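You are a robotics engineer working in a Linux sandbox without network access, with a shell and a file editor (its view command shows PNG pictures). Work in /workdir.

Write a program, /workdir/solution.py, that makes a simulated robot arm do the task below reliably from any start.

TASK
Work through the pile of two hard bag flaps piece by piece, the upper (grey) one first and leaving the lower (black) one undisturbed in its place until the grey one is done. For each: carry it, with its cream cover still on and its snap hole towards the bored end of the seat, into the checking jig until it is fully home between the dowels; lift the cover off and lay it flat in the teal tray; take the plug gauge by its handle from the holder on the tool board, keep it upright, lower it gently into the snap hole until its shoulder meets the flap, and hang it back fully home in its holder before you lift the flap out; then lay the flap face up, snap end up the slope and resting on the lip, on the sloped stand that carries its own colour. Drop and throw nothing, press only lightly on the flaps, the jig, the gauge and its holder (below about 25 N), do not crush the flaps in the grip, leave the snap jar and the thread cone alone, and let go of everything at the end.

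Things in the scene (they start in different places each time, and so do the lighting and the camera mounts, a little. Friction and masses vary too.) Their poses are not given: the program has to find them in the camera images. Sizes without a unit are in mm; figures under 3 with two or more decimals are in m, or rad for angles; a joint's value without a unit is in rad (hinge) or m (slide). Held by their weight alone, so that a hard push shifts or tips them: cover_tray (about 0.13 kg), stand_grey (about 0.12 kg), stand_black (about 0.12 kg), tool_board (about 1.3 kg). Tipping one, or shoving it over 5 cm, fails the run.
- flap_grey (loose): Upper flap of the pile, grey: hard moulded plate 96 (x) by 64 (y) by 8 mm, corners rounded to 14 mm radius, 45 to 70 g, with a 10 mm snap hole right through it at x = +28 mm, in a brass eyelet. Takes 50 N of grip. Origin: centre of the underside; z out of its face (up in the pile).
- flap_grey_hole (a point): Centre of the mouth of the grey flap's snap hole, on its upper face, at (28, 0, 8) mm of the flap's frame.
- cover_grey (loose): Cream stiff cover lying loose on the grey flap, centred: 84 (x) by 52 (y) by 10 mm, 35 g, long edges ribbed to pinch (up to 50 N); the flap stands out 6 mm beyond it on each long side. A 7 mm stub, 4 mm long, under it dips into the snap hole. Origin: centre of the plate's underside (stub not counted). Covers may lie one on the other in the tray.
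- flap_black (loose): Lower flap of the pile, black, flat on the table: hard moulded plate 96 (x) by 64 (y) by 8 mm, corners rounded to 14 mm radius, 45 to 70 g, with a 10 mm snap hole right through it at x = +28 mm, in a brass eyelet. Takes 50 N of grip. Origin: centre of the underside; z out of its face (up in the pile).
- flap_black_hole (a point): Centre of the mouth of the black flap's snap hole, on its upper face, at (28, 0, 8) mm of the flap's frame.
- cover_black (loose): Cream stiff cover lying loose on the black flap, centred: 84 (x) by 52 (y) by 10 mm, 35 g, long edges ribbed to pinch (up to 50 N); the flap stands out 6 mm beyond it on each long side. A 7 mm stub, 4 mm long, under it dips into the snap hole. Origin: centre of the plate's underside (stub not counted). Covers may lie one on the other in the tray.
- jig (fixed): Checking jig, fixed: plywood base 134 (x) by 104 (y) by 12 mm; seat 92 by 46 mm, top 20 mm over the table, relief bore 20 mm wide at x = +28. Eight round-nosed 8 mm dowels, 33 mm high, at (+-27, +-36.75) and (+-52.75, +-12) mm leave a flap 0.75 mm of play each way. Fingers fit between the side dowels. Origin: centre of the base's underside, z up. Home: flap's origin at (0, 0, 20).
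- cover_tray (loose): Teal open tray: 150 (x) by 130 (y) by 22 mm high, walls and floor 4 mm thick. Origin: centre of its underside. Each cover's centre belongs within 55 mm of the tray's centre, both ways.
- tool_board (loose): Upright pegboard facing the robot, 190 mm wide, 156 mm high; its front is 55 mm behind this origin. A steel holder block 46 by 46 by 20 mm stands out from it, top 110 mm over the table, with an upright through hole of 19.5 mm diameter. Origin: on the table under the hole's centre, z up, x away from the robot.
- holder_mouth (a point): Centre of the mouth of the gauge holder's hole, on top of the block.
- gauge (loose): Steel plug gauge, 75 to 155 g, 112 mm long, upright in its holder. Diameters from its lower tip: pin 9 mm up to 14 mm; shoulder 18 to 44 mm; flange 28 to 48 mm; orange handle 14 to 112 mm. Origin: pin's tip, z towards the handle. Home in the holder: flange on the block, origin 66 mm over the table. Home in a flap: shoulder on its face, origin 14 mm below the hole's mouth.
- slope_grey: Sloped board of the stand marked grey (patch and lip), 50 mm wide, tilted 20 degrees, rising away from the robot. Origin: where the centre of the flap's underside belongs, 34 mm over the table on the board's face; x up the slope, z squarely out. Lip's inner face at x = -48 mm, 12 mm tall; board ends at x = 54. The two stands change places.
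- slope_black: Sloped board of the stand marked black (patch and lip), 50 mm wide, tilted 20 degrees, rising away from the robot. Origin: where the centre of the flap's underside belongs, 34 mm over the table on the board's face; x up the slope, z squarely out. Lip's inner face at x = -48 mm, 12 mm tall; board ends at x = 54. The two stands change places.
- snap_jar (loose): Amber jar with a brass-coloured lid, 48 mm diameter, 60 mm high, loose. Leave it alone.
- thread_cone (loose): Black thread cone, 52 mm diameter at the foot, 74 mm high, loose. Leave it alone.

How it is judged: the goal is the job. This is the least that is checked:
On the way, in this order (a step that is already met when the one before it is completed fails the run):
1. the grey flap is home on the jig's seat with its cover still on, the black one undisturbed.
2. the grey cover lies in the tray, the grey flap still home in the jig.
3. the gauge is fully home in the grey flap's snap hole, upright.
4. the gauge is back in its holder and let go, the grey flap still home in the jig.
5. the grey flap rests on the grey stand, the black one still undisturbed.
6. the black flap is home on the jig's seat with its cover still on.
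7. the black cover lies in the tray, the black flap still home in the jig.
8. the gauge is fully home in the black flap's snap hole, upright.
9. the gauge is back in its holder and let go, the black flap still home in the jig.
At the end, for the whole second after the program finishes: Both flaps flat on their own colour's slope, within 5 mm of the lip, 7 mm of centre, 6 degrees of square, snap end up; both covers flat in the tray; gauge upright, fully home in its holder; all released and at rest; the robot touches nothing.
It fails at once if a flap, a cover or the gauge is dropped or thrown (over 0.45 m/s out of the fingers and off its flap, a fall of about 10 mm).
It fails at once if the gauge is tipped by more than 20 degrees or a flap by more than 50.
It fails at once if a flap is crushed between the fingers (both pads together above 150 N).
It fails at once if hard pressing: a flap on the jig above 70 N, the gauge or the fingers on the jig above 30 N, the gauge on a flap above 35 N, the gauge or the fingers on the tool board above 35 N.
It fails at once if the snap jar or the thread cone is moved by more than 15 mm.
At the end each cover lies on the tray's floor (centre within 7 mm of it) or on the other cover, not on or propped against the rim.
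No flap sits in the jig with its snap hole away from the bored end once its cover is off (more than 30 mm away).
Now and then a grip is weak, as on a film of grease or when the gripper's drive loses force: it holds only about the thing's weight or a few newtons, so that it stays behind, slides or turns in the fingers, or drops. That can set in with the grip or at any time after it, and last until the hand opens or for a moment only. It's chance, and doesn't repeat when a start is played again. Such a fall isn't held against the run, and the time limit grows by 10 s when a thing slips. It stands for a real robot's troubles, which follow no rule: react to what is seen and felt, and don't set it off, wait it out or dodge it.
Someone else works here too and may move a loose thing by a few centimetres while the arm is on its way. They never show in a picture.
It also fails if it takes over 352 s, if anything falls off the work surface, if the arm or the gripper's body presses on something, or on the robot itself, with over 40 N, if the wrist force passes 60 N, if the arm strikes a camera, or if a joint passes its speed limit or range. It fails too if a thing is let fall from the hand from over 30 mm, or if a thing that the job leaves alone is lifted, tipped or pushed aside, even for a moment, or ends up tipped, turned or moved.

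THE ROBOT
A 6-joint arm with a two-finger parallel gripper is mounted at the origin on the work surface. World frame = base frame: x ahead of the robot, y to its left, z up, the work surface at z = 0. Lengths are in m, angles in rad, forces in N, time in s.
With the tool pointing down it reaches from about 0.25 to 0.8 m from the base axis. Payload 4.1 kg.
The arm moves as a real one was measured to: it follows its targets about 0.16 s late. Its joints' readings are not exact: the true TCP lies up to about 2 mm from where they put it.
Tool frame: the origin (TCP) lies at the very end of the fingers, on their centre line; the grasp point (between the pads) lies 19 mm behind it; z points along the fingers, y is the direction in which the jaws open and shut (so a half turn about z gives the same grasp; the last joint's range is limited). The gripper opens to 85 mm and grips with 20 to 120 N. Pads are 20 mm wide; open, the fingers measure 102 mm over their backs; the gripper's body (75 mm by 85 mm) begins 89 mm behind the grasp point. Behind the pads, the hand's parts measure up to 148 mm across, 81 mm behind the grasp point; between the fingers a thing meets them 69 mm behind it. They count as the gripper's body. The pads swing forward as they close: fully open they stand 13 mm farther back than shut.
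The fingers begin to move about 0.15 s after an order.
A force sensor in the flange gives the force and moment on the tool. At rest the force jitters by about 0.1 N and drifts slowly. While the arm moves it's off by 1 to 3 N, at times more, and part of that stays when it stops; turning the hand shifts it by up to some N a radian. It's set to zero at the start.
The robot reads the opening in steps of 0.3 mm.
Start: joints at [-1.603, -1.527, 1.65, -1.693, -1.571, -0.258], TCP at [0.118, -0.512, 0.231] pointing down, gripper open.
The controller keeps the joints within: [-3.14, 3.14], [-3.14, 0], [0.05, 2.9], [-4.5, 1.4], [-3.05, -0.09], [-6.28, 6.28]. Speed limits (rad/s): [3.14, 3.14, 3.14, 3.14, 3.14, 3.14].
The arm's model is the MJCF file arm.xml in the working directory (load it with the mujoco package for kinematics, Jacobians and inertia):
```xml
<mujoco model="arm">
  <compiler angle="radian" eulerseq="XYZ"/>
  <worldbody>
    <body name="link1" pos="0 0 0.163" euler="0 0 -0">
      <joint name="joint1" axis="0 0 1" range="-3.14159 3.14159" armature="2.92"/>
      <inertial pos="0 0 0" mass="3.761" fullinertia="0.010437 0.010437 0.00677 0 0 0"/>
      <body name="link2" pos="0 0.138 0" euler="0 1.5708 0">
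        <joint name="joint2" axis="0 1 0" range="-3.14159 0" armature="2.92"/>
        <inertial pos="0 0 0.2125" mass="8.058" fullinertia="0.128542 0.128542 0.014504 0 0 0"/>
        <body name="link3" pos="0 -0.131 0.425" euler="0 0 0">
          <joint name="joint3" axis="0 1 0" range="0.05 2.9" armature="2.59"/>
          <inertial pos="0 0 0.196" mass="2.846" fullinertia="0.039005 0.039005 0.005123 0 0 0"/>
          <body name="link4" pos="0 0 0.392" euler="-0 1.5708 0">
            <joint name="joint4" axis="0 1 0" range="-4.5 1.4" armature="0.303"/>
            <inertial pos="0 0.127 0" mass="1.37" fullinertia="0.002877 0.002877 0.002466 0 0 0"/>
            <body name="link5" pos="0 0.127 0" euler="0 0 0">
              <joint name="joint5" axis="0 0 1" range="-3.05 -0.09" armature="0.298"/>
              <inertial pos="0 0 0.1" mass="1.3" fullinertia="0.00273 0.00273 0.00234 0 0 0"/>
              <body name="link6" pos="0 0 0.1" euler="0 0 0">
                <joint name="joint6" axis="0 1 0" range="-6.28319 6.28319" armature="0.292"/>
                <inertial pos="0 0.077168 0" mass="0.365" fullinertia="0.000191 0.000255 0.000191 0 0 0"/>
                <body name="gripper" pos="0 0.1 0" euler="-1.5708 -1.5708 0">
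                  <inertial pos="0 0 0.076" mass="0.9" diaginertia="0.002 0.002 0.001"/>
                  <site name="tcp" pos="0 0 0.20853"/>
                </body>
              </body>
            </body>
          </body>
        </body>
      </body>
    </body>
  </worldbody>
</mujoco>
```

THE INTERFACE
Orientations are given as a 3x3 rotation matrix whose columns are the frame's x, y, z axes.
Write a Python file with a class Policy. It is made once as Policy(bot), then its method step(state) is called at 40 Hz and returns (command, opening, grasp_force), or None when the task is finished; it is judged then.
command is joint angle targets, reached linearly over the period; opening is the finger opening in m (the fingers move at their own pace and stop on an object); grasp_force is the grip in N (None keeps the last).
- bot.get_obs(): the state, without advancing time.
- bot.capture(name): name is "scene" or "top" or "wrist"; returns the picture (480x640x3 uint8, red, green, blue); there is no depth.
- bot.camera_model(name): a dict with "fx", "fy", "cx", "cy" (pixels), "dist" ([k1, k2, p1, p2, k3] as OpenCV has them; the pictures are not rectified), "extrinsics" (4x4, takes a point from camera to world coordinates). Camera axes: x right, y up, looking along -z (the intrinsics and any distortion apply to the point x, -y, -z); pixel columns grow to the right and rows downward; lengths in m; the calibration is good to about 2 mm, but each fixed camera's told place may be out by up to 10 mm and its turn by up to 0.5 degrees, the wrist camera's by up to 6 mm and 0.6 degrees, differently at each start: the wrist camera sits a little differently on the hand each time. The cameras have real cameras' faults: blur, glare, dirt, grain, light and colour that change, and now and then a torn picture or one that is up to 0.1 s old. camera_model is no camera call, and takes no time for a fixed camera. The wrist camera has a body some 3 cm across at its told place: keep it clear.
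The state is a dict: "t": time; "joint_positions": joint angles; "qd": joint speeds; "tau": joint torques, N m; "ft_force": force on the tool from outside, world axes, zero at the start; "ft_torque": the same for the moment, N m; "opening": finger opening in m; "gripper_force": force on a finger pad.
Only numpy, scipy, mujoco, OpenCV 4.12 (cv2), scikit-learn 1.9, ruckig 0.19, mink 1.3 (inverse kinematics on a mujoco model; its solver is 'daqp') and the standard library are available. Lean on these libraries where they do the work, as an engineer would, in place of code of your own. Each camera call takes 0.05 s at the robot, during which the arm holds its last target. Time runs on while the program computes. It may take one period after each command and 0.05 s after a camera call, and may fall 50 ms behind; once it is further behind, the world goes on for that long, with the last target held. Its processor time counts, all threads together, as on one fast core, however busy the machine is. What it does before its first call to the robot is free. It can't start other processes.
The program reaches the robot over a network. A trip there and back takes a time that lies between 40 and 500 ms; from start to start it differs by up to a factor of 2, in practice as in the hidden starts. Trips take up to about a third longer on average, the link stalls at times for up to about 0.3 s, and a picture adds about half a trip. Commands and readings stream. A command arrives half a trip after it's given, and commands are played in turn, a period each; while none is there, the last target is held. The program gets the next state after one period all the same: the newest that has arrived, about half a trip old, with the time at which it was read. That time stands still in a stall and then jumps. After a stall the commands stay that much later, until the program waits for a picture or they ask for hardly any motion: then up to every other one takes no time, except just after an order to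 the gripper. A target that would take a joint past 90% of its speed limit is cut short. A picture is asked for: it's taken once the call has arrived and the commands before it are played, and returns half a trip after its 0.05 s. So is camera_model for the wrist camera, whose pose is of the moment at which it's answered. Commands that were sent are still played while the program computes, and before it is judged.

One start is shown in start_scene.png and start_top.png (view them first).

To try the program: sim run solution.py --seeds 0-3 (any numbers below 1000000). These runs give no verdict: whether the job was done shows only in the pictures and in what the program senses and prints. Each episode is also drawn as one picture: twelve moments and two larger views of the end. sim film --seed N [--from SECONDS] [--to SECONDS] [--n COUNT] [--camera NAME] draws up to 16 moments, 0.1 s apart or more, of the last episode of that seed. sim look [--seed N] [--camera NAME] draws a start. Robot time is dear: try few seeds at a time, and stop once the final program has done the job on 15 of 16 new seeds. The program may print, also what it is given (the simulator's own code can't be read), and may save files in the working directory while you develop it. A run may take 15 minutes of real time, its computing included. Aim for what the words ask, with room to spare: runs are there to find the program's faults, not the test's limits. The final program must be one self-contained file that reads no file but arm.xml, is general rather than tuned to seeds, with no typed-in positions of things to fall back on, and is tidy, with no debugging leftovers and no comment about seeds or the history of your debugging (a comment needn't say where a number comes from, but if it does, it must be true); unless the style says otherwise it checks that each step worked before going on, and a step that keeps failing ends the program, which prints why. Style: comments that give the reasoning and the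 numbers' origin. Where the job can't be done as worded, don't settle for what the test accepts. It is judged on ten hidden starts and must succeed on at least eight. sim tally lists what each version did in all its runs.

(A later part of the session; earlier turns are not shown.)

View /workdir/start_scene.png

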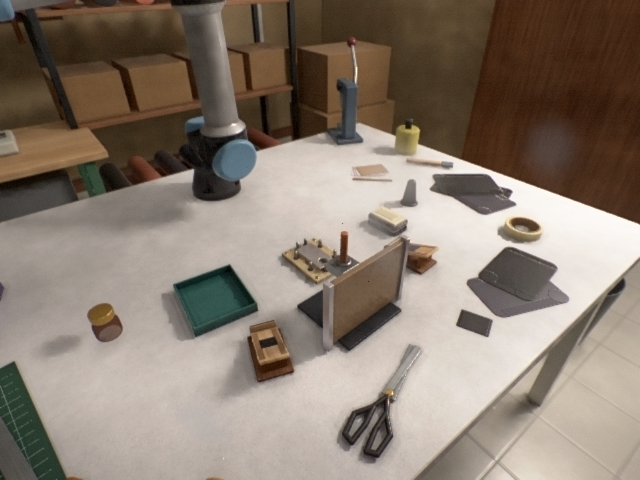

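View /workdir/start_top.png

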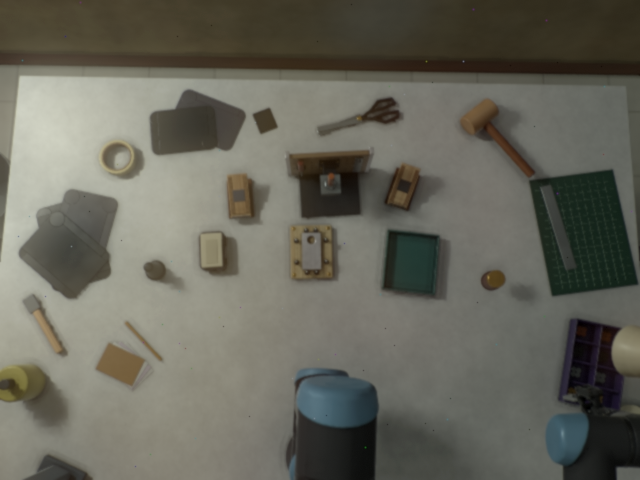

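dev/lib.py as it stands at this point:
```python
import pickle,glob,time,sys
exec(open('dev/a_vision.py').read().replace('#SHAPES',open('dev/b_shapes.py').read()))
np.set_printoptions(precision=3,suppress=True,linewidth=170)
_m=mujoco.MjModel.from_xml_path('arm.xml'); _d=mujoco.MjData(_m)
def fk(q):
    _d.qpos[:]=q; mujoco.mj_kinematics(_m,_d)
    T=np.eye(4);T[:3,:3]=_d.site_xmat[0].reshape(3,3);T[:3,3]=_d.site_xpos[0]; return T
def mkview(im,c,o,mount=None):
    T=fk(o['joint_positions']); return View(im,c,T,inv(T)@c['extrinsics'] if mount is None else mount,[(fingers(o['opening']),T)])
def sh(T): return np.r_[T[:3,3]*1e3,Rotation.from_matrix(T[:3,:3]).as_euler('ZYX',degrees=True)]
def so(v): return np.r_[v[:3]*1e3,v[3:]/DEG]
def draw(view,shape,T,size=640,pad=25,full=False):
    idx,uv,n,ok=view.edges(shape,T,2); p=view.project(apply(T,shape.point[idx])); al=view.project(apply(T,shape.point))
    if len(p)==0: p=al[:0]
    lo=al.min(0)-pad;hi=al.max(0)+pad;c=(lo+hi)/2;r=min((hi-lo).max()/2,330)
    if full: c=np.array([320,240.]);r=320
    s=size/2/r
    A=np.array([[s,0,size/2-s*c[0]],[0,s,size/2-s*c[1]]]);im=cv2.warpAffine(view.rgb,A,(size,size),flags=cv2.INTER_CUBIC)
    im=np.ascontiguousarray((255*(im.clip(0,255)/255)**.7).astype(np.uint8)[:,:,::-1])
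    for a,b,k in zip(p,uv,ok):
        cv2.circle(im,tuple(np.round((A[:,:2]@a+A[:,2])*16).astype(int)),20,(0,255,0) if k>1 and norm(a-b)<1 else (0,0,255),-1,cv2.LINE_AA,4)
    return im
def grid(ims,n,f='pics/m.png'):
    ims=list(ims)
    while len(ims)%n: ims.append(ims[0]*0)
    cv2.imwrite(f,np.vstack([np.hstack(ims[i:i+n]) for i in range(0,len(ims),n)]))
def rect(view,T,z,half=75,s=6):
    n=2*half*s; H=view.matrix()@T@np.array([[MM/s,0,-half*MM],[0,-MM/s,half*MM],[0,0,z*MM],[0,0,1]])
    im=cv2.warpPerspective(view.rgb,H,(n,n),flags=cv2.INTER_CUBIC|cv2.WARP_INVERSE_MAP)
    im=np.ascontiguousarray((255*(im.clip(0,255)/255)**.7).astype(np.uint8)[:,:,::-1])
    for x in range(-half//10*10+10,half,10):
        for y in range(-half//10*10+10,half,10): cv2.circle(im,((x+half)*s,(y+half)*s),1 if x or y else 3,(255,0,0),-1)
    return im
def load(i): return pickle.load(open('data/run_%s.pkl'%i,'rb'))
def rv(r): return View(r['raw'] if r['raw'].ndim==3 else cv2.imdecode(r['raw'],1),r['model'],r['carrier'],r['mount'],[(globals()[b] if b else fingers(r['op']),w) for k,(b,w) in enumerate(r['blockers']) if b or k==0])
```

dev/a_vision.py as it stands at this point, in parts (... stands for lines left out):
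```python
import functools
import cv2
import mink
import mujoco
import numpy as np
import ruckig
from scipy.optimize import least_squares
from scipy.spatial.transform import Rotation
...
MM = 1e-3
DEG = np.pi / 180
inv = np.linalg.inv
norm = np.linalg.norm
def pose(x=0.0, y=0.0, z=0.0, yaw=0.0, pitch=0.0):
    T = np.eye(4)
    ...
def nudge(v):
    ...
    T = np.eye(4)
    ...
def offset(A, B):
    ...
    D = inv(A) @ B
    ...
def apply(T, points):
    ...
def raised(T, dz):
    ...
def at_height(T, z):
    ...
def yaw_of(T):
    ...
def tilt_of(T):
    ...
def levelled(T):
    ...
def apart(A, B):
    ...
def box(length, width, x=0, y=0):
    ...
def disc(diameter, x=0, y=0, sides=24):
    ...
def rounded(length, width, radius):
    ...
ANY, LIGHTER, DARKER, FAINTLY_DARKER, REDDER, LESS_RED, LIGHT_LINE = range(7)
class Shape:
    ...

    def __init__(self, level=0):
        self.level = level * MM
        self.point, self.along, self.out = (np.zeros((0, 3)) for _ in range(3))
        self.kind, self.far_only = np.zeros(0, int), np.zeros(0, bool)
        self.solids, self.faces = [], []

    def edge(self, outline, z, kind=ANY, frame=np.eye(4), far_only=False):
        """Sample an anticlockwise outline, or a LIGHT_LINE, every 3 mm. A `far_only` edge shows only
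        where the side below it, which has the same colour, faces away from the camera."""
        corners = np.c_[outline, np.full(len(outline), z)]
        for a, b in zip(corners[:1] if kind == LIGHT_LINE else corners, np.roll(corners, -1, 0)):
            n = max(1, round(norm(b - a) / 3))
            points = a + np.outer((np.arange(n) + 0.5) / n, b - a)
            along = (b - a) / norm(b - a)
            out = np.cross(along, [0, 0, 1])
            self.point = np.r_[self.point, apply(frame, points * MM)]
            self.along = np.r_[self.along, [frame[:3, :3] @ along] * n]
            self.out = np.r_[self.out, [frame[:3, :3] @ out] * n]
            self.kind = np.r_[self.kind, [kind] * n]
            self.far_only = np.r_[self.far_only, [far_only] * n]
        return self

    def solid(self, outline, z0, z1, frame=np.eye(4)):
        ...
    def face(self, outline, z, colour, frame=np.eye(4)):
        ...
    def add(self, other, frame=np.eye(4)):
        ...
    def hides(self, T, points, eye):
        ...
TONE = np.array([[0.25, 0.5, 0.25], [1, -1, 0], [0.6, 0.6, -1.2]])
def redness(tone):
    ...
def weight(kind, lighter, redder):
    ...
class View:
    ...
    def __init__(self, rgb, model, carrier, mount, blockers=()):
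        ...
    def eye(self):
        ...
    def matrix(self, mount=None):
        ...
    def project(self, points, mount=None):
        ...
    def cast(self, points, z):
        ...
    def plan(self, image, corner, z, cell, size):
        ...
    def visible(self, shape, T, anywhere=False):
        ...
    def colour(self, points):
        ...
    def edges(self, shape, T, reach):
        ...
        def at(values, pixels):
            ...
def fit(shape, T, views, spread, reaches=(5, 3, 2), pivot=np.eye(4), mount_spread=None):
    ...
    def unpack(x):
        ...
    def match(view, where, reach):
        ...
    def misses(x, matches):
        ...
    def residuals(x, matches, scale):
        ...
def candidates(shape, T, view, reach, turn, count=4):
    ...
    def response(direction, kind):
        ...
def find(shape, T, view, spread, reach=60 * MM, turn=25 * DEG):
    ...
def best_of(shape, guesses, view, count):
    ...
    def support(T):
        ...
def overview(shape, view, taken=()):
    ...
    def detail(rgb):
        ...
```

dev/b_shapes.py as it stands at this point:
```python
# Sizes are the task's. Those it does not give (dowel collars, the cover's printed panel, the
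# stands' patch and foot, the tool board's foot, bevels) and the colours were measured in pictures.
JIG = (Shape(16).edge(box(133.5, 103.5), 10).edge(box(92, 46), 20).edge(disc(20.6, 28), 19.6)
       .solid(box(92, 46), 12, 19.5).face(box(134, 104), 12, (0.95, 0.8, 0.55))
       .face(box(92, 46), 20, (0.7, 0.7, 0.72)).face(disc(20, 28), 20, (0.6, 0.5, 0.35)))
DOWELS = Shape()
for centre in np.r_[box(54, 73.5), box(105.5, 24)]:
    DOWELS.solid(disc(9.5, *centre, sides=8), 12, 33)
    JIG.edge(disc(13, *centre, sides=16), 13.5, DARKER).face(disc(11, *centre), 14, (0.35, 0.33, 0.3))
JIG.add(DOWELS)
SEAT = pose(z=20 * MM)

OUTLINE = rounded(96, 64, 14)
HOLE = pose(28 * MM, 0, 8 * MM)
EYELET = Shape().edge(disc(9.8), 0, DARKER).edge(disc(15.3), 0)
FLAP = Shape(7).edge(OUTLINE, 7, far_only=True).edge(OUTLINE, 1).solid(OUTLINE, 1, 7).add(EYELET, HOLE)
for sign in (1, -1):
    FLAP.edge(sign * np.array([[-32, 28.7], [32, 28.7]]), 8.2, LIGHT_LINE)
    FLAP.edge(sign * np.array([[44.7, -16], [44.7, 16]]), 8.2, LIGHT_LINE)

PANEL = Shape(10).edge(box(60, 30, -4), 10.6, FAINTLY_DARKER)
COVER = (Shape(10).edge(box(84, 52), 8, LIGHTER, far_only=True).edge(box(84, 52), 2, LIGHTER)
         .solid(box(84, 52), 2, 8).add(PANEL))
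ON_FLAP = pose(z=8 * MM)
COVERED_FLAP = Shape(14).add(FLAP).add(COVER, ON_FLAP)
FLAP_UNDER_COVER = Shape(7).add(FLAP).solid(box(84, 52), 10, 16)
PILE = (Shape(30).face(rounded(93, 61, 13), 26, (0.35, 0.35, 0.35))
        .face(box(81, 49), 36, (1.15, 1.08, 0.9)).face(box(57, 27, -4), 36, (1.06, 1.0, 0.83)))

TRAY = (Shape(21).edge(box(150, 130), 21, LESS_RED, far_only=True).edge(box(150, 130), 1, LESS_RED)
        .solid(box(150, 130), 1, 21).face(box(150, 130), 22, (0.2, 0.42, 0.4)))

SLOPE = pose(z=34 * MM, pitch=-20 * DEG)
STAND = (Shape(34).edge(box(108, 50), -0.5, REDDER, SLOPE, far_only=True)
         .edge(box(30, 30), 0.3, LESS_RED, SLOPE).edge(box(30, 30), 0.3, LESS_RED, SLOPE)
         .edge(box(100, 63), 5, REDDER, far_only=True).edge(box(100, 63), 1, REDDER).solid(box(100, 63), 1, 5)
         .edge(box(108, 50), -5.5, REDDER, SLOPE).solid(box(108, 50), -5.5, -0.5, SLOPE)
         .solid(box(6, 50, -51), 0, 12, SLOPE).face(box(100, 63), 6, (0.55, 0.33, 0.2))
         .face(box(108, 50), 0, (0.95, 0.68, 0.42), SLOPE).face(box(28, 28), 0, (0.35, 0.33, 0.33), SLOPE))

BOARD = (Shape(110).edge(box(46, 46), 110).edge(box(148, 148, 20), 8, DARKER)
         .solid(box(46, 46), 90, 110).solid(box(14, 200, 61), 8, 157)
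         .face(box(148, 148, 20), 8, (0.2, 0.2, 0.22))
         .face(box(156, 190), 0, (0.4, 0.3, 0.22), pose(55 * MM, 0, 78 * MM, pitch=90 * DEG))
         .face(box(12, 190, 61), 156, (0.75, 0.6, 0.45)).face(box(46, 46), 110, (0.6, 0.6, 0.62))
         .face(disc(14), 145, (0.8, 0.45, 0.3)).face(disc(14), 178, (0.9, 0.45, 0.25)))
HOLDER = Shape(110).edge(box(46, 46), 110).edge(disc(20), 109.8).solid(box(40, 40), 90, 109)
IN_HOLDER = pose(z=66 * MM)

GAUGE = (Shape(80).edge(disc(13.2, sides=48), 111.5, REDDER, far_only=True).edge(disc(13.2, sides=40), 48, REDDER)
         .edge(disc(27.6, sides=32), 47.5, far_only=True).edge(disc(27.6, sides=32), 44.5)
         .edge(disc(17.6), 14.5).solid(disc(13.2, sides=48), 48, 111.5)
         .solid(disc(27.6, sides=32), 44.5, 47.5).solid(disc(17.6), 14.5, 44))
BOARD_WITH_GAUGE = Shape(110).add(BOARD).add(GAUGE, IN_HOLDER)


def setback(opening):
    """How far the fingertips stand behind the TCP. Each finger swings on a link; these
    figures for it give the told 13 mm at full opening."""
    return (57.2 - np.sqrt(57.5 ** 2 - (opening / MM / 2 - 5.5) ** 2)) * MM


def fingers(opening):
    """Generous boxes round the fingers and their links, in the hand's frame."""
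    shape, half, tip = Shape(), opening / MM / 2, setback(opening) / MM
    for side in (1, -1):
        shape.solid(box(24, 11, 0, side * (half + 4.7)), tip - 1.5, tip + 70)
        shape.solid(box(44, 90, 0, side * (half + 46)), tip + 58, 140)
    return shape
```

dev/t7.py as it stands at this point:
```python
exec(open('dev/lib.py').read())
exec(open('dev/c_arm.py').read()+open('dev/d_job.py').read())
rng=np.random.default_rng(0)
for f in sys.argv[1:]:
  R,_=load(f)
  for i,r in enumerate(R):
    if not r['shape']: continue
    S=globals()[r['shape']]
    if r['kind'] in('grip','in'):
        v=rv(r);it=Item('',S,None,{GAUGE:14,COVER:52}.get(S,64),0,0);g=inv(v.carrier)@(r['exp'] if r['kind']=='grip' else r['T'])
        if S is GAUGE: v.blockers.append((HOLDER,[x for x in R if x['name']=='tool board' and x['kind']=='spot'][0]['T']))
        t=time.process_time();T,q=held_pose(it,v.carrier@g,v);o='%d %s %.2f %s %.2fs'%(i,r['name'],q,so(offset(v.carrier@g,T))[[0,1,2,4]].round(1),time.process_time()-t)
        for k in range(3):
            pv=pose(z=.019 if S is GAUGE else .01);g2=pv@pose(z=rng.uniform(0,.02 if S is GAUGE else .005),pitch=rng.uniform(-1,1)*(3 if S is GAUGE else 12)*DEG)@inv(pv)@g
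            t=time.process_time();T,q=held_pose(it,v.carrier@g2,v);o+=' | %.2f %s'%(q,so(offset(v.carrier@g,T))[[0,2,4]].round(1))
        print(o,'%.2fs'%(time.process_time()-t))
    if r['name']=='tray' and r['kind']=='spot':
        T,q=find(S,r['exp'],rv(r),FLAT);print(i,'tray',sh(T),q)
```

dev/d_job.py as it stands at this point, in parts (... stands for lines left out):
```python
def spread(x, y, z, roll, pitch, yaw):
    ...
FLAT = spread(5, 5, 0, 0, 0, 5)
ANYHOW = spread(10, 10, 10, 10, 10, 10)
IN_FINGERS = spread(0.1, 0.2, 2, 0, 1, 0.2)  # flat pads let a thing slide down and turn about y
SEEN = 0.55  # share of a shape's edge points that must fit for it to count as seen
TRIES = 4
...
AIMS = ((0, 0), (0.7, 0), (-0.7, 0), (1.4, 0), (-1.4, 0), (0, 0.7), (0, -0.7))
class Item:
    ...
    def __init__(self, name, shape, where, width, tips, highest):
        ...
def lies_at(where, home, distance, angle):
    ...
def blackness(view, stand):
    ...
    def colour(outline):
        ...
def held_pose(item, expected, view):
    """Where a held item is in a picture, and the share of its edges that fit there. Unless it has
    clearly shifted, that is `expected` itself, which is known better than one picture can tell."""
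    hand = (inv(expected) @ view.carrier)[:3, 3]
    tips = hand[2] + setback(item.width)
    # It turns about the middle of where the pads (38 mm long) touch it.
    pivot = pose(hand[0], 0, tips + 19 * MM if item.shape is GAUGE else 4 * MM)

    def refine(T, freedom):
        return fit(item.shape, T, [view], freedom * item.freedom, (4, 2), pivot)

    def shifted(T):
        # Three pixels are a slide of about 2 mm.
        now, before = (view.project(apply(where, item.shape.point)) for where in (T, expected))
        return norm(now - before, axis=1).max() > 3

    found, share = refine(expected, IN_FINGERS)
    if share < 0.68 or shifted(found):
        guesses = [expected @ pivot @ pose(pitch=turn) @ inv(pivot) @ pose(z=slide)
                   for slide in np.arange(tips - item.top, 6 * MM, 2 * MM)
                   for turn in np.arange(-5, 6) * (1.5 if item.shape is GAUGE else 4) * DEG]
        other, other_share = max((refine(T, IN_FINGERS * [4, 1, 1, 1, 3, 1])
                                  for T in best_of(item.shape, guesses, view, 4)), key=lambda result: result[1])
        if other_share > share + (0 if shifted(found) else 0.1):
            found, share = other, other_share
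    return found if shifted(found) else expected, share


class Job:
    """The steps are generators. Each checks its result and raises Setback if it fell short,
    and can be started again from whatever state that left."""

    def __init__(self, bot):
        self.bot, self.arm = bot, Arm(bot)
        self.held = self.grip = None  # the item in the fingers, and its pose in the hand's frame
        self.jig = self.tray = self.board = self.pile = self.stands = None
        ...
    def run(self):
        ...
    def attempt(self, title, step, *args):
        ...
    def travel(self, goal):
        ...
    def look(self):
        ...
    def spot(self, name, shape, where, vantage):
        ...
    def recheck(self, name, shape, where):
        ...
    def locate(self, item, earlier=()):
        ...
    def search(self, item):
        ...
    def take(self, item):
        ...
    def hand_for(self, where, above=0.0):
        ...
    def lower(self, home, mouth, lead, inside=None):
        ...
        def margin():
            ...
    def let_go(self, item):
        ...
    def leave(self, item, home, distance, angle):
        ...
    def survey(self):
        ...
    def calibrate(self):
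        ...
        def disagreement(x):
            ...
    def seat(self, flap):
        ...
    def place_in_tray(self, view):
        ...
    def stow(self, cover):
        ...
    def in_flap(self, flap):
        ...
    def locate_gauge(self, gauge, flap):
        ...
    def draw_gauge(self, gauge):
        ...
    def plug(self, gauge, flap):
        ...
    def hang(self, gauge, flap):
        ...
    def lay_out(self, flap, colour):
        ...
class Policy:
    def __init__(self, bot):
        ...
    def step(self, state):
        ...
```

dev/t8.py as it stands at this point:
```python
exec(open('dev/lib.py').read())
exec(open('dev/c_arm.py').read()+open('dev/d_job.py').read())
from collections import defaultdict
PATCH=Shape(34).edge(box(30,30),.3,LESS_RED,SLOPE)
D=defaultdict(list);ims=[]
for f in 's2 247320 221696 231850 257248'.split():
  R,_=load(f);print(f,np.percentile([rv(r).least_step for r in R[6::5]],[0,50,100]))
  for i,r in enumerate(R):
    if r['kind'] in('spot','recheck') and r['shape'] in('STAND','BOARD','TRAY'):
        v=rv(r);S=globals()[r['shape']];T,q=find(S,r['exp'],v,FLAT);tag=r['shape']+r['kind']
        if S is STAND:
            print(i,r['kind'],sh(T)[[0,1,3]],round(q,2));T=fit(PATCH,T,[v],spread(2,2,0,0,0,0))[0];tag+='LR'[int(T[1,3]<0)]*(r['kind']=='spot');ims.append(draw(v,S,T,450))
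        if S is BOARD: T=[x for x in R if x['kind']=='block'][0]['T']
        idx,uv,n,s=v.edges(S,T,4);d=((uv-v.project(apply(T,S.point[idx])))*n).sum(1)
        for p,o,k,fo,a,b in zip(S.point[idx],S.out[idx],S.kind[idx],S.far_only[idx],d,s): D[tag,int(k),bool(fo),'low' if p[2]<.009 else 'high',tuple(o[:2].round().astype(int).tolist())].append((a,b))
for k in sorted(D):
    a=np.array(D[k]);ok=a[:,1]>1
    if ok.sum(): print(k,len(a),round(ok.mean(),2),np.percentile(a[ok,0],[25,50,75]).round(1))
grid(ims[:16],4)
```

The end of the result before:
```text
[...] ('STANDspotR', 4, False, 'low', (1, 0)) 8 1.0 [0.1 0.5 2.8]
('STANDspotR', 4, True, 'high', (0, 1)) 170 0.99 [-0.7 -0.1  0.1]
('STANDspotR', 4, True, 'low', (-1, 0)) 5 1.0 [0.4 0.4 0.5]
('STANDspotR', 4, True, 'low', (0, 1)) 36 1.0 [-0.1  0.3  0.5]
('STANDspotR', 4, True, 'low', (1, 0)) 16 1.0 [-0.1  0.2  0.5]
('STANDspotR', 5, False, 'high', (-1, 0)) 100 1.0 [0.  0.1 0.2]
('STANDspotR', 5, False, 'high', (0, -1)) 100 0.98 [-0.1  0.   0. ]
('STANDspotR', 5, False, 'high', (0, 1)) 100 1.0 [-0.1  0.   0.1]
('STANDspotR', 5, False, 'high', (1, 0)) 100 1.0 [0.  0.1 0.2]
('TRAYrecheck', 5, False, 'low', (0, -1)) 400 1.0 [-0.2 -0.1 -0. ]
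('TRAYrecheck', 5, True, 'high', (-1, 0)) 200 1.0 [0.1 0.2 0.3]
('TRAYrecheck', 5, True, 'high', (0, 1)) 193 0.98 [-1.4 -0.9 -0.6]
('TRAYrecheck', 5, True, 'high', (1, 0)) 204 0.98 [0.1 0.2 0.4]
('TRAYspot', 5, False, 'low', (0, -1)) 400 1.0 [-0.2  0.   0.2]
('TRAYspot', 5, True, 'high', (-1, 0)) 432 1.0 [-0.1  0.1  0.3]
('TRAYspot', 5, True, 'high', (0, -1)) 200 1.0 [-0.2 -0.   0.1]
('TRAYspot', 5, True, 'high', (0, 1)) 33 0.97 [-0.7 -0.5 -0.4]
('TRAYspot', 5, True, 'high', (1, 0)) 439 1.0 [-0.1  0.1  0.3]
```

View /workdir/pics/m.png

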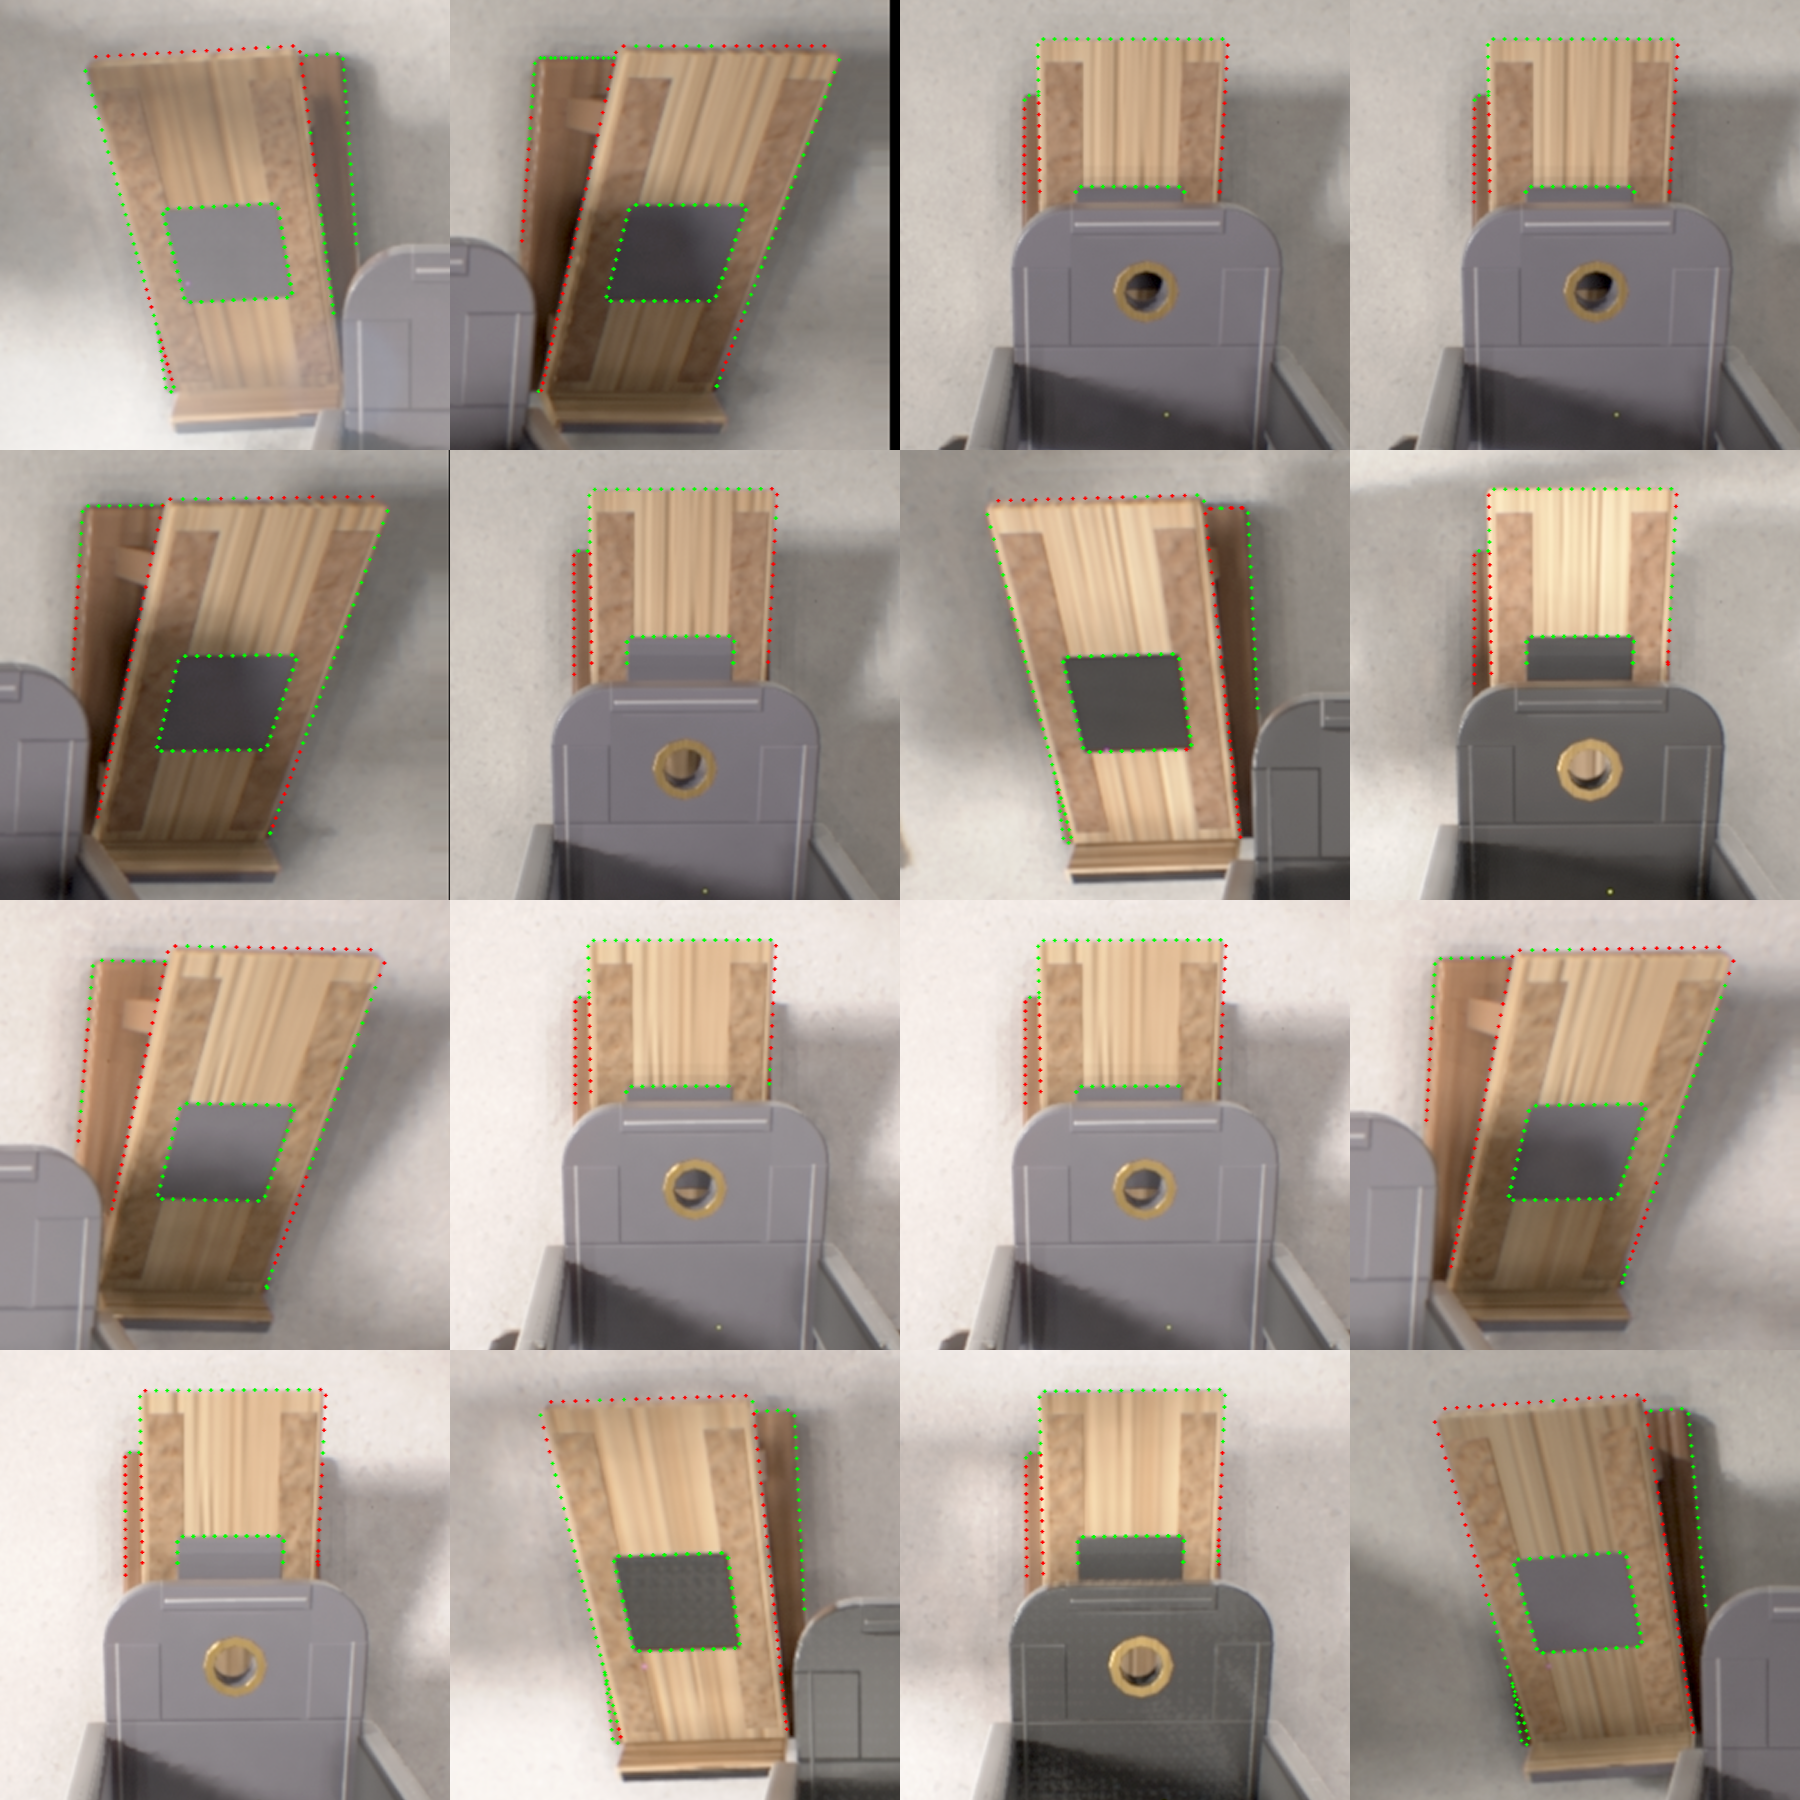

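```bash
cd /workdir; python - <<'E'
exec(open('dev/ed.py').read())
sub('a_vision.py',"corners[:1] if kind == LIGHT_LINE else corners","corners[:1] if len(corners) == 2 else corners","or a LIGHT_LINE, every 3 mm.","or one side, every 3 mm.",
"far_only=False):","far_only=False, spacing=3):","norm(b - a) / 3))","norm(b - a) / spacing))","or one side, every 3 mm.","or one side of it.")
s=open('dev/b_shapes.py').read()
a=s.index('STAND = (');b=s.index('BOARD = (')
s=s[:a]+'''STAND = (Shape(34).edge(box(30, 30), 0.3, LESS_RED, SLOPE, spacing=1.5)
         .edge(box(107.5, 49.4), -0.5, REDDER, SLOPE, far_only=True)
         .edge([[53.75, -24], [53.75, 24]], -4.5, REDDER, SLOPE)
         .edge(box(100, 63.3), 5, REDDER, far_only=True).edge(box(100, 63.3), 1, REDDER)
         .solid(box(107.5, 49.4), -4.5, -0.5, SLOPE).solid(box(6, 50, -51), -1, 12, SLOPE).solid(box(100, 63.3), 1, 5)
         .face(box(100, 63), 6, (0.55, 0.33, 0.2)).face(box(108, 50), 0, (0.95, 0.68, 0.42), SLOPE)
         .face(box(28, 28), 0, (0.35, 0.33, 0.33), SLOPE))

'''+s[b:].replace('box(148, 148, 20)','box(149, 149, 20)')
open('dev/b_shapes.py','w').write(s)
s=open('dev/d_job.py').read()
a=s.index('    found, share = refine(expected, IN_FINGERS)');b=s.index('class Job')
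s=s[:a]+'''    found, share = refine(expected, IN_FINGERS)
    if share > 0.68 and not shifted(found):
        return expected, share
    unmoved = fit(item.shape, expected, [view], IN_FINGERS * item.freedom / 10, (2,), pivot)[1] if shifted(found) else share
    guesses = [expected @ pivot @ pose(pitch=turn) @ inv(pivot) @ pose(z=slide)
               for slide in np.arange(tips - item.top, 6 * MM, 2 * MM)
               for turn in np.arange(-5, 6) * (1.5 if item.shape is GAUGE else 4) * DEG]
    found, share = max((refine(T, IN_FINGERS * [4, 1, 1, 1, 3, 1])
                        for T in [found] + best_of(item.shape, guesses, view, 4)), key=lambda result: result[1])
    if not shifted(found):
        return expected, share
    return (found, share) if share > unmoved + 0.15 else (expected, unmoved)


'''+s[b:]
open('dev/d_job.py','w').write(s)
E
cat > dev/t9.py <<'E'
exec(open('dev/lib.py').read())
exec(open('dev/c_arm.py').read()+open('dev/d_job.py').read())
from collections import defaultdict
LS,GK=map(float,sys.argv[1:3])
rng=np.random.default_rng(0);D=defaultdict(list);L=[]
for f in sys.argv[3:]:
  R,_=load(f)
  for i,r in enumerate(R):
    if r['kind'] in('top','in') or not r['shape'] or (f=='257248' and 31<=i<=39) or (f=='s2' and i in(43,44,45)): continue
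    S=globals().get(r['shape'],BOARD);v=rv(r);L.append(v.least_step);T=r['T'];fr=FLAT*[1,1,1,1,1,S not in(GAUGE,EYELET)]
    if f=='s2': v.blockers.append((HOLDER,R[26]['T']))
    if r['kind']=='spot' or S is STAND: T,q=find(S,r['exp'],v,FLAT)
    else: T,q=fit(S,T,[v],fr,(3,2))
    bad=[0]
    for k in range(4):
        a=k*np.pi/2;d=rng.uniform(5,15)*MM;T2,q2=fit(S,T@pose(d*np.cos(a),d*np.sin(a)),[v],fr)
        if apart(T,T2)>2*MM: bad.append(q2)
    D[r['kind'],r['shape']].append((q,max(bad),apart(T,r['T'])*1e3))
o='%s %s\n'%(sys.argv[1:3],np.percentile(L,[0,50,100]))
for k,a in sorted(D.items()): a=np.array(a);o+='%-32s n%3d true min %.2f med %.2f | false med %.2f max %.2f | moved %.2f\n'%(k,len(a),a[:,0].min(),np.median(a[:,0]),np.median(a[:,1]),a[:,1].max(),a[:,2].max())
print(o)
E
export OPENBLAS_NUM_THREADS=1; F="s2 247320 221696 231850 257248"; python dev/t9.py 7 2 $F & python dev/t9.py 5 2.5 $F & python dev/t7.py 257248 221696 | grep gauge > logs/t7.txt; wait; cat logs/t7.txt
```

```text
['7', '2'] [7. 7. 7.]
('block', 'HOLDER')              n  8 true min 0.67 med 0.70 | false med 0.54 max 0.61 | moved 0.28
('cal', 'JIG')                   n 30 true min 0.73 med 0.89 | false med 0.49 max 0.56 | moved 0.01
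('confirm', 'COVER')             n 10 true min 0.69 med 0.82 | false med 0.51 max 0.65 | moved 0.04
('confirm', 'COVERED_FLAP')      n 10 true min 0.68 med 0.81 | false med 0.54 max 0.58 | moved 0.02
('confirm', 'FLAP')              n  9 true min 0.72 med 0.84 | false med 0.49 max 0.57 | moved 0.03
('confirm', 'GAUGE')             n 10 true min 0.85 med 0.88 | false med 0.35 max 0.43 | moved 0.14
('grip', 'COVER')                n 32 true min 0.62 med 0.81 | false med 0.47 max 0.61 | moved 0.45
('grip', 'COVERED_FLAP')         n 21 true min 0.63 med 0.72 | false med 0.46 max 0.54 | moved 0.28
('grip', 'FLAP')                 n 47 true min 0.70 med 0.80 | false med 0.41 max 0.54 | moved 0.32
('grip', 'GAUGE')                n 79 true min 0.64 med 0.79 | false med 0.35 max 0.68 | moved 0.48
('hole', 'EYELET')               n  8 true min 0.92 med 1.00 | false med 0.23 max 0.31 | moved 0.04
('locate', 'COVER')              n 13 true min 0.71 med 0.87 | false med 0.55 max 0.61 | moved 0.10
('locate', 'COVERED_FLAP')       n 11 true min 0.70 med 0.81 | false med 0.52 max 0.59 | moved 0.09
('locate', 'FLAP')               n 17 true min 0.75 med 0.84 | false med 0.51 max 0.58 | moved 0.23
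('locate', 'GAUGE')              n 12 true min 0.86 med 0.90 | false med 0.30 max 0.50 | moved 0.19
('near', 'STAND')                n  1 true min 0.89 med 0.89 | false med 0.39 max 0.39 | moved 0.29
('other', 'COVER')               n  4 true min 0.78 med 0.82 | false med 0.64 max 0.67 | moved 0.04
('recheck', 'BOARD')             n  8 true min 0.87 med 0.94 | false med 0.73 max 0.79 | moved 0.55
('recheck', 'STAND')             n 14 true min 0.77 med 0.87 | false med 0.46 max 0.55 | moved 6.82
('recheck', 'TRAY')              n  8 true min 0.80 med 0.92 | false med 0.58 max 0.77 | moved 0.06
('spot', 'BOARD')                n  8 true min 0.76 med 0.85 | false med 0.59 max 0.82 | moved 0.55
('spot', 'BOARD_WITH_GAUGE')     n 11 true min 0.75 med 0.82 | false med 0.44 max 0.65 | moved 0.38
('spot', 'COVER')                n  2 true min 0.88 med 0.91 | false med 0.59 max 0.64 | moved 0.00
('spot', 'COVERED_FLAP')         n 11 true min 0.76 med 0.81 | false med 0.49 max 0.55 | moved 0.01
('spot', 'EMPTY_BOARD')          n  2 true min 0.79 med 0.79 | false med 0.56 max 0.57 | moved 0.52
('spot', 'FLAP')                 n 14 true min 0.81 med 0.94 | false med 0.51 max 0.56 | moved 0.03
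('spot', 'STAND')                n 12 true min 0.84 med 0.93 | false med 0.40 max 0.57 | moved 8.32
('spot', 'TRAY')                 n 12 true min 0.93 med 1.00 | false med 0.57 max 0.73 | moved 0.02

['5', '2.5'] [5.    5.    8.068]
('block', 'HOLDER')              n  8 true min 0.67 med 0.71 | false med 0.54 max 0.62 | moved 0.28
('cal', 'JIG')                   n 30 true min 0.73 med 0.89 | false med 0.51 max 0.62 | moved 0.01
('confirm', 'COVER')             n 10 true min 0.69 med 0.82 | false med 0.56 max 0.65 | moved 0.04
('confirm', 'COVERED_FLAP')      n 10 true min 0.68 med 0.82 | false med 0.55 max 0.61 | moved 0.02
('confirm', 'FLAP')              n  9 true min 0.72 med 0.84 | false med 0.50 max 0.58 | moved 0.01
('confirm', 'GAUGE')             n 10 true min 0.85 med 0.88 | false med 0.33 max 0.47 | moved 0.14
('grip', 'COVER')                n 32 true min 0.62 med 0.82 | false med 0.48 max 0.61 | moved 0.45
('grip', 'COVERED_FLAP')         n 21 true min 0.64 med 0.72 | false med 0.46 max 0.54 | moved 0.28
('grip', 'FLAP')                 n 47 true min 0.70 med 0.80 | false med 0.43 max 0.53 | moved 0.32
('grip', 'GAUGE')                n 79 true min 0.64 med 0.81 | false med 0.38 max 0.68 | moved 0.46
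('hole', 'EYELET')               n  8 true min 0.92 med 1.00 | false med 0.24 max 0.29 | moved 0.04
('locate', 'COVER')              n 13 true min 0.71 med 0.87 | false med 0.55 max 0.62 | moved 0.10
('locate', 'COVERED_FLAP')       n 11 true min 0.72 med 0.81 | false med 0.54 max 0.61 | moved 0.09
('locate', 'FLAP')               n 17 true min 0.75 med 0.85 | false med 0.53 max 0.58 | moved 0.23
('locate', 'GAUGE')              n 12 true min 0.86 med 0.90 | false med 0.32 max 0.54 | moved 0.19
('near', 'STAND')                n  1 true min 0.89 med 0.89 | false med 0.39 max 0.39 | moved 0.29
('other', 'COVER')               n  4 true min 0.78 med 0.82 | false med 0.66 max 0.69 | moved 0.04
('recheck', 'BOARD')             n  8 true min 0.87 med 0.93 | false med 0.73 max 0.80 | moved 0.55
('recheck', 'STAND')             n 14 true min 0.77 med 0.87 | false med 0.46 max 0.64 | moved 6.82
('recheck', 'TRAY')              n  8 true min 0.80 med 0.92 | false med 0.58 max 0.77 | moved 0.06
('spot', 'BOARD')                n  8 true min 0.76 med 0.86 | false med 0.63 max 0.82 | moved 0.55
('spot', 'BOARD_WITH_GAUGE')     n 11 true min 0.75 med 0.83 | false med 0.46 max 0.67 | moved 0.37
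('spot', 'COVER')                n  2 true min 0.88 med 0.91 | false med 0.61 max 0.67 | moved 0.00
('spot', 'COVERED_FLAP')         n 11 true min 0.76 med 0.81 | false med 0.52 max 0.60 | moved 0.01
('spot', 'EMPTY_BOARD')          n  2 true min 0.79 med 0.79 | false med 0.57 max 0.58 | moved 0.52
('spot', 'FLAP')                 n 14 true min 0.83 med 0.96 | false med 0.54 max 0.58 | moved 0.02
('spot', 'STAND')                n 12 true min 0.84 med 0.93 | false med 0.39 max 0.57 | moved 8.32
('spot', 'TRAY')                 n 12 true min 0.93 med 1.00 | false med 0.57 max 0.73 | moved 0.04

28 gauge 0.71 [ 0. -0.  0. -0.] 0.03s | 0.71 [ 2.   2.7 -1.2] | 0.71 [ 0.7  0.5 -0.6] | 0.74 [ 7.6  8.  -5.7] 0.86s
29 gauge 0.74 [-0.  0.  0.  0.] 0.02s | 0.74 [-0.2 -0.9 -0.2] | 0.76 [-0.2 -0.7 -0.2] | 0.74 [0.  0.2 0.1] 1.11s
30 gauge 0.67 [ 0.  0.  0. -0.] 0.90s | 0.65 [-0.3  0.1  0.2] | 0.70 [-5.2  2.6  3.6] | 0.68 [-0.3 -0.   0.1] 0.96s
31 gauge 0.65 [ 0. -0.  0. -0.] 0.84s | 0.65 [-0.2 -0.3 -0. ] | 0.67 [-4.9  3.1  3.7] | 0.65 [-0.1  0.6  0.2] 1.10s
32 gauge 0.74 [ 5.5 -0.1 -2.5 -3.9] 0.98s | 0.72 [ 5.5 -2.5 -3.9] | 0.70 [ 5.2 -3.5 -4.1] | 0.72 [ 5.6 -2.6 -3.9] 1.19s
33 gauge 0.63 [0. 0. 0. 0.] 1.14s | 0.77 [ 5.2 -2.6 -3.7] | 0.77 [ 5.  -2.7 -3.6] | 0.77 [ 5.1 -2.9 -3.8] 1.00s
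34 gauge 0.79 [ 5.  -0.  -2.  -3.4] 0.83s | 0.79 [ 4.9 -2.7 -3.6] | 0.79 [ 4.9 -2.8 -3.6] | 0.77 [ 4.7 -4.  -3.9] 1.39s
35 gauge 0.64 [ 0.  0.  0. -0.] 1.20s | 0.70 [ 4.4 -3.1 -3.4] | 0.72 [ 4.5 -2.2 -3.2] | 0.70 [ 4.1 -4.3 -3.7] 1.44s
36 gauge 0.78 [ 0.  0. -0. -0.] 1.29s | 0.70 [ 4.1 -3.4 -3.4] | 0.70 [ 4.1 -3.3 -3.3] | 0.68 [ 4.3 -2.9 -3.3] 1.31s
37 gauge 0.71 [ 0.  0.  0. -0.] 0.02s | 0.72 [ 4.1 -2.2 -3.1] | 0.70 [ 3.9 -3.2 -3.3] | 0.74 [ 4.2 -1.9 -3. ] 1.10s
38 gauge 0.74 [0. 0. 0. 0.] 0.02s | 0.68 [-0.6 -1.9 -0.3] | 0.78 [-0.3 -0.2  0.2] | 0.67 [-0.5 -1.7 -0.3] 1.00s
39 gauge 0.72 [ 0. -0.  0.  0.] 0.02s | 0.59 [-4.1  3.1  2.8] | 0.74 [-0.4 -0.3  0.2] | 0.74 [-0.3  0.8  0.5] 0.99s
41 gauge 0.76 [0. 0. 0. 0.] 0.03s | 0.74 [-0.2 -1.  -0.2] | 0.76 [-0.1 -0.3  0. ] | 0.76 [-0.1 -0.5 -0. ] 1.32s
42 gauge 0.87 [0. 0. 0. 0.] 0.03s | 0.87 [-0.1 -0.2  0.1] | 0.87 [0.  0.3 0.2] | 0.87 [0.1 0.6 0.3] 1.05s
45 gauge 0.82 [-0.  -0.  -5.7 -0.1] 0.89s | 0.81 [ 0.  -5.6 -0.1] | 0.83 [ 0.2 -4.4  0.2] | 0.83 [ 0.4 -3.8  0.3] 1.16s
47 gauge 0.69 [-0.  0.  0.  0.] 0.02s | 0.76 [0.  0.1 0.1] | 0.74 [0.1 0.3 0.1] | 0.66 [ 2.4  5.2 -1.5] 0.77s
74 gauge 0.66 [0. 0. 0. 0.] 0.57s | 0.71 [ 0.9  2.4 -0. ] | 0.71 [ 1.9  2.1 -1.3] | 0.76 [10.3 10.8 -7.9] 0.85s
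75 gauge 0.77 [ 0.  0.  0. -0.] 0.01s | 0.85 [-0.  -0.4 -0.4] | 0.83 [ 0.  -0.1 -0.3] | 0.81 [ 0.  -0.  -0.3] 1.02s
76 gauge 0.83 [ 0.  0.  0. -0.] 0.02s | 0.83 [0.3 1.1 0.2] | 0.87 [-0.1 -0.4 -0.1] | 0.85 [0.  0.1 0. ] 0.88s
77 gauge 0.87 [ 0.  0.  0. -0.] 0.03s | 0.87 [ 0.  -0.1 -0.1] | 0.87 [0.2 0.5 0. ] | 0.87 [0.2 0.6 0.1] 1.25s
78 gauge 0.81 [0. 0. 0. 0.] 0.02s | 0.81 [0.1 0.5 0.1] | 0.83 [0.4 1.7 0.4] | 0.81 [ 0.1  0.1 -0. ] 0.80s
79 gauge 0.74 [-0.  0.  0. -0.] 0.01s | 0.64 [ 1.   3.6 -0.7] | 0.76 [ 0.5  0.6 -0.3] | 0.76 [ 0.9  1.8 -0.6] 0.02s
80 gauge 0.79 [0. 0. 0. 0.] 0.02s | 0.83 [0.  0.6 0. ] | 0.81 [ 0.   0.6 -0. ] | 0.83 [0.2 1.3 0.2] 1.29s
83 gauge 0.77 [0. 0. 0. 0.] 0.01s | 0.77 [ 0.2  0.6 -0.2] | 0.78 [-0.1 -0.7 -0.5] | 0.77 [ 0.2  0.7 -0.1] 1.03s
85 gauge 0.71 [-0.  0.  0.  0.] 0.02s | 0.74 [ 4.1  4.1 -3. ] | 0.77 [ 4.1  4.  -3. ] | 0.72 [ 4.3  4.1 -3.3] 1.30s
31 gauge 0.89 [0. 0. 0. 0.] 0.03s | 0.89 [ 0.1 -0.1 -0.1] | 0.89 [-0. -0. -0.] | 0.89 [-0.1 -0.7 -0.2] 1.07s
32 gauge 0.83 [-0.  0.  0.  0.] 0.02s | 0.83 [-0.1 -1.  -0.3] | 0.83 [-0.  -0.4 -0.2] | 0.83 [-0.1 -1.  -0.3] 1.21s
33 gauge 0.77 [ 0. -0. -0. -0.] 0.03s | 0.79 [-0.7 -0.8  0.1] | 0.81 [-0.5  0.3  0.3] | 0.79 [-0.5  0.2  0.3] 1.17s
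34 gauge 0.81 [-0. -0.  0.  0.] 0.02s | 0.83 [ 0.3  0.5 -0. ] | 0.81 [0.3 0.6 0. ] | 0.79 [0.2 0.5 0. ] 1.50s
35 gauge 0.83 [ 0. -0.  0. -0.] 0.02s | 0.88 [-0.  0.  0.] | 0.85 [-0.   0.2  0.1] | 0.85 [0.3 1.8 0.4] 1.03s
36 gauge 0.85 [0. 0. 0. 0.] 0.02s | 0.88 [0.3 1.2 0.2] | 0.85 [ 0. -0. -0.] | 0.88 [0.2 0.8 0.1] 1.03s
37 gauge 0.85 [ 0. -0.  0. -0.] 0.02s | 0.85 [-0.1  0.5  0.2] | 0.83 [0.  1.1 0.3] | 0.85 [-0.2 -0.3  0. ] 0.80s
40 gauge 0.83 [-0.  0.  0. -0.] 0.02s | 0.83 [ 0.1 -0.1 -0.1] | 0.83 [ 0.1 -0.3 -0.2] | 0.85 [ 0.  -0.6 -0.2] 1.06s
42 gauge 0.84 [-0.  0.  0.  0.] 0.03s | 0.86 [ 0.3 -0.7 -0.4] | 0.86 [ 0.5  0.8 -0. ] | 0.86 [ 0.4 -0.1 -0.3] 1.01s
77 gauge 0.89 [ 0.  0. -0.  0.] 0.03s | 0.89 [ 0.2 -0.3 -0.2] | 0.86 [-1.1  2.2  0.7] | 0.89 [ 0.2 -0.2 -0.2] 1.34s
78 gauge 0.79 [ 0.  0.  0. -0.] 0.03s | 0.83 [-0.1 -0.9 -0.3] | 0.81 [ 0.1 -0.  -0.1] | 0.81 [ 0.1  0.1 -0.1] 1.33s
79 gauge 0.79 [ 0.  0.  0. -0.] 0.03s | 0.81 [ 0.1 -0.3 -0.2] | 0.81 [ 0.1 -0.  -0.1] | 0.79 [-0.  -0.9 -0.3] 0.91s
80 gauge 0.81 [ 0.  0.  0. -0.] 0.02s | 0.73 [ 2.9  2.7 -2.3] | 0.81 [ 0.3  0.3 -0.1] | 0.83 [ 0.3  0.4 -0. ] 1.30s
81 gauge 0.85 [0. 0. 0. 0.] 0.03s | 0.81 [-0.3 -0.7 -0.1] | 0.90 [0.2 1.1 0.3] | 0.90 [0.1 0.7 0.2] 1.49s
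82 gauge 0.88 [ 0.  0.  0. -0.] 0.03s | 0.88 [0.1 0.5 0.1] | 0.90 [ 0.1  0.1 -0. ] | 0.88 [0.4 1.7 0.3] 1.54s
83 gauge 0.88 [ 0.  0. -0.  0.] 0.03s | 0.88 [-0.2  0.1  0.1] | 0.88 [-0.1  0.3  0.2] | 0.88 [-0.1  0.3  0.2] 1.12s
86 gauge 0.83 [-0.  0.  0.  0.] 0.01s | 0.85 [-0.1 -1.  -0.3] | 0.83 [ 0.1  0.  -0.1] | 0.84 [ 0.1  0.  -0.1] 0.89s
88 gauge 0.83 [0. 0. 0. 0.] 0.02s | 0.71 [-2.4  1.4  1.6] | 0.89 [ 0.4 -0.1 -0.3] | 0.84 [ 0.5  0.  -0.3] 0.77s
```

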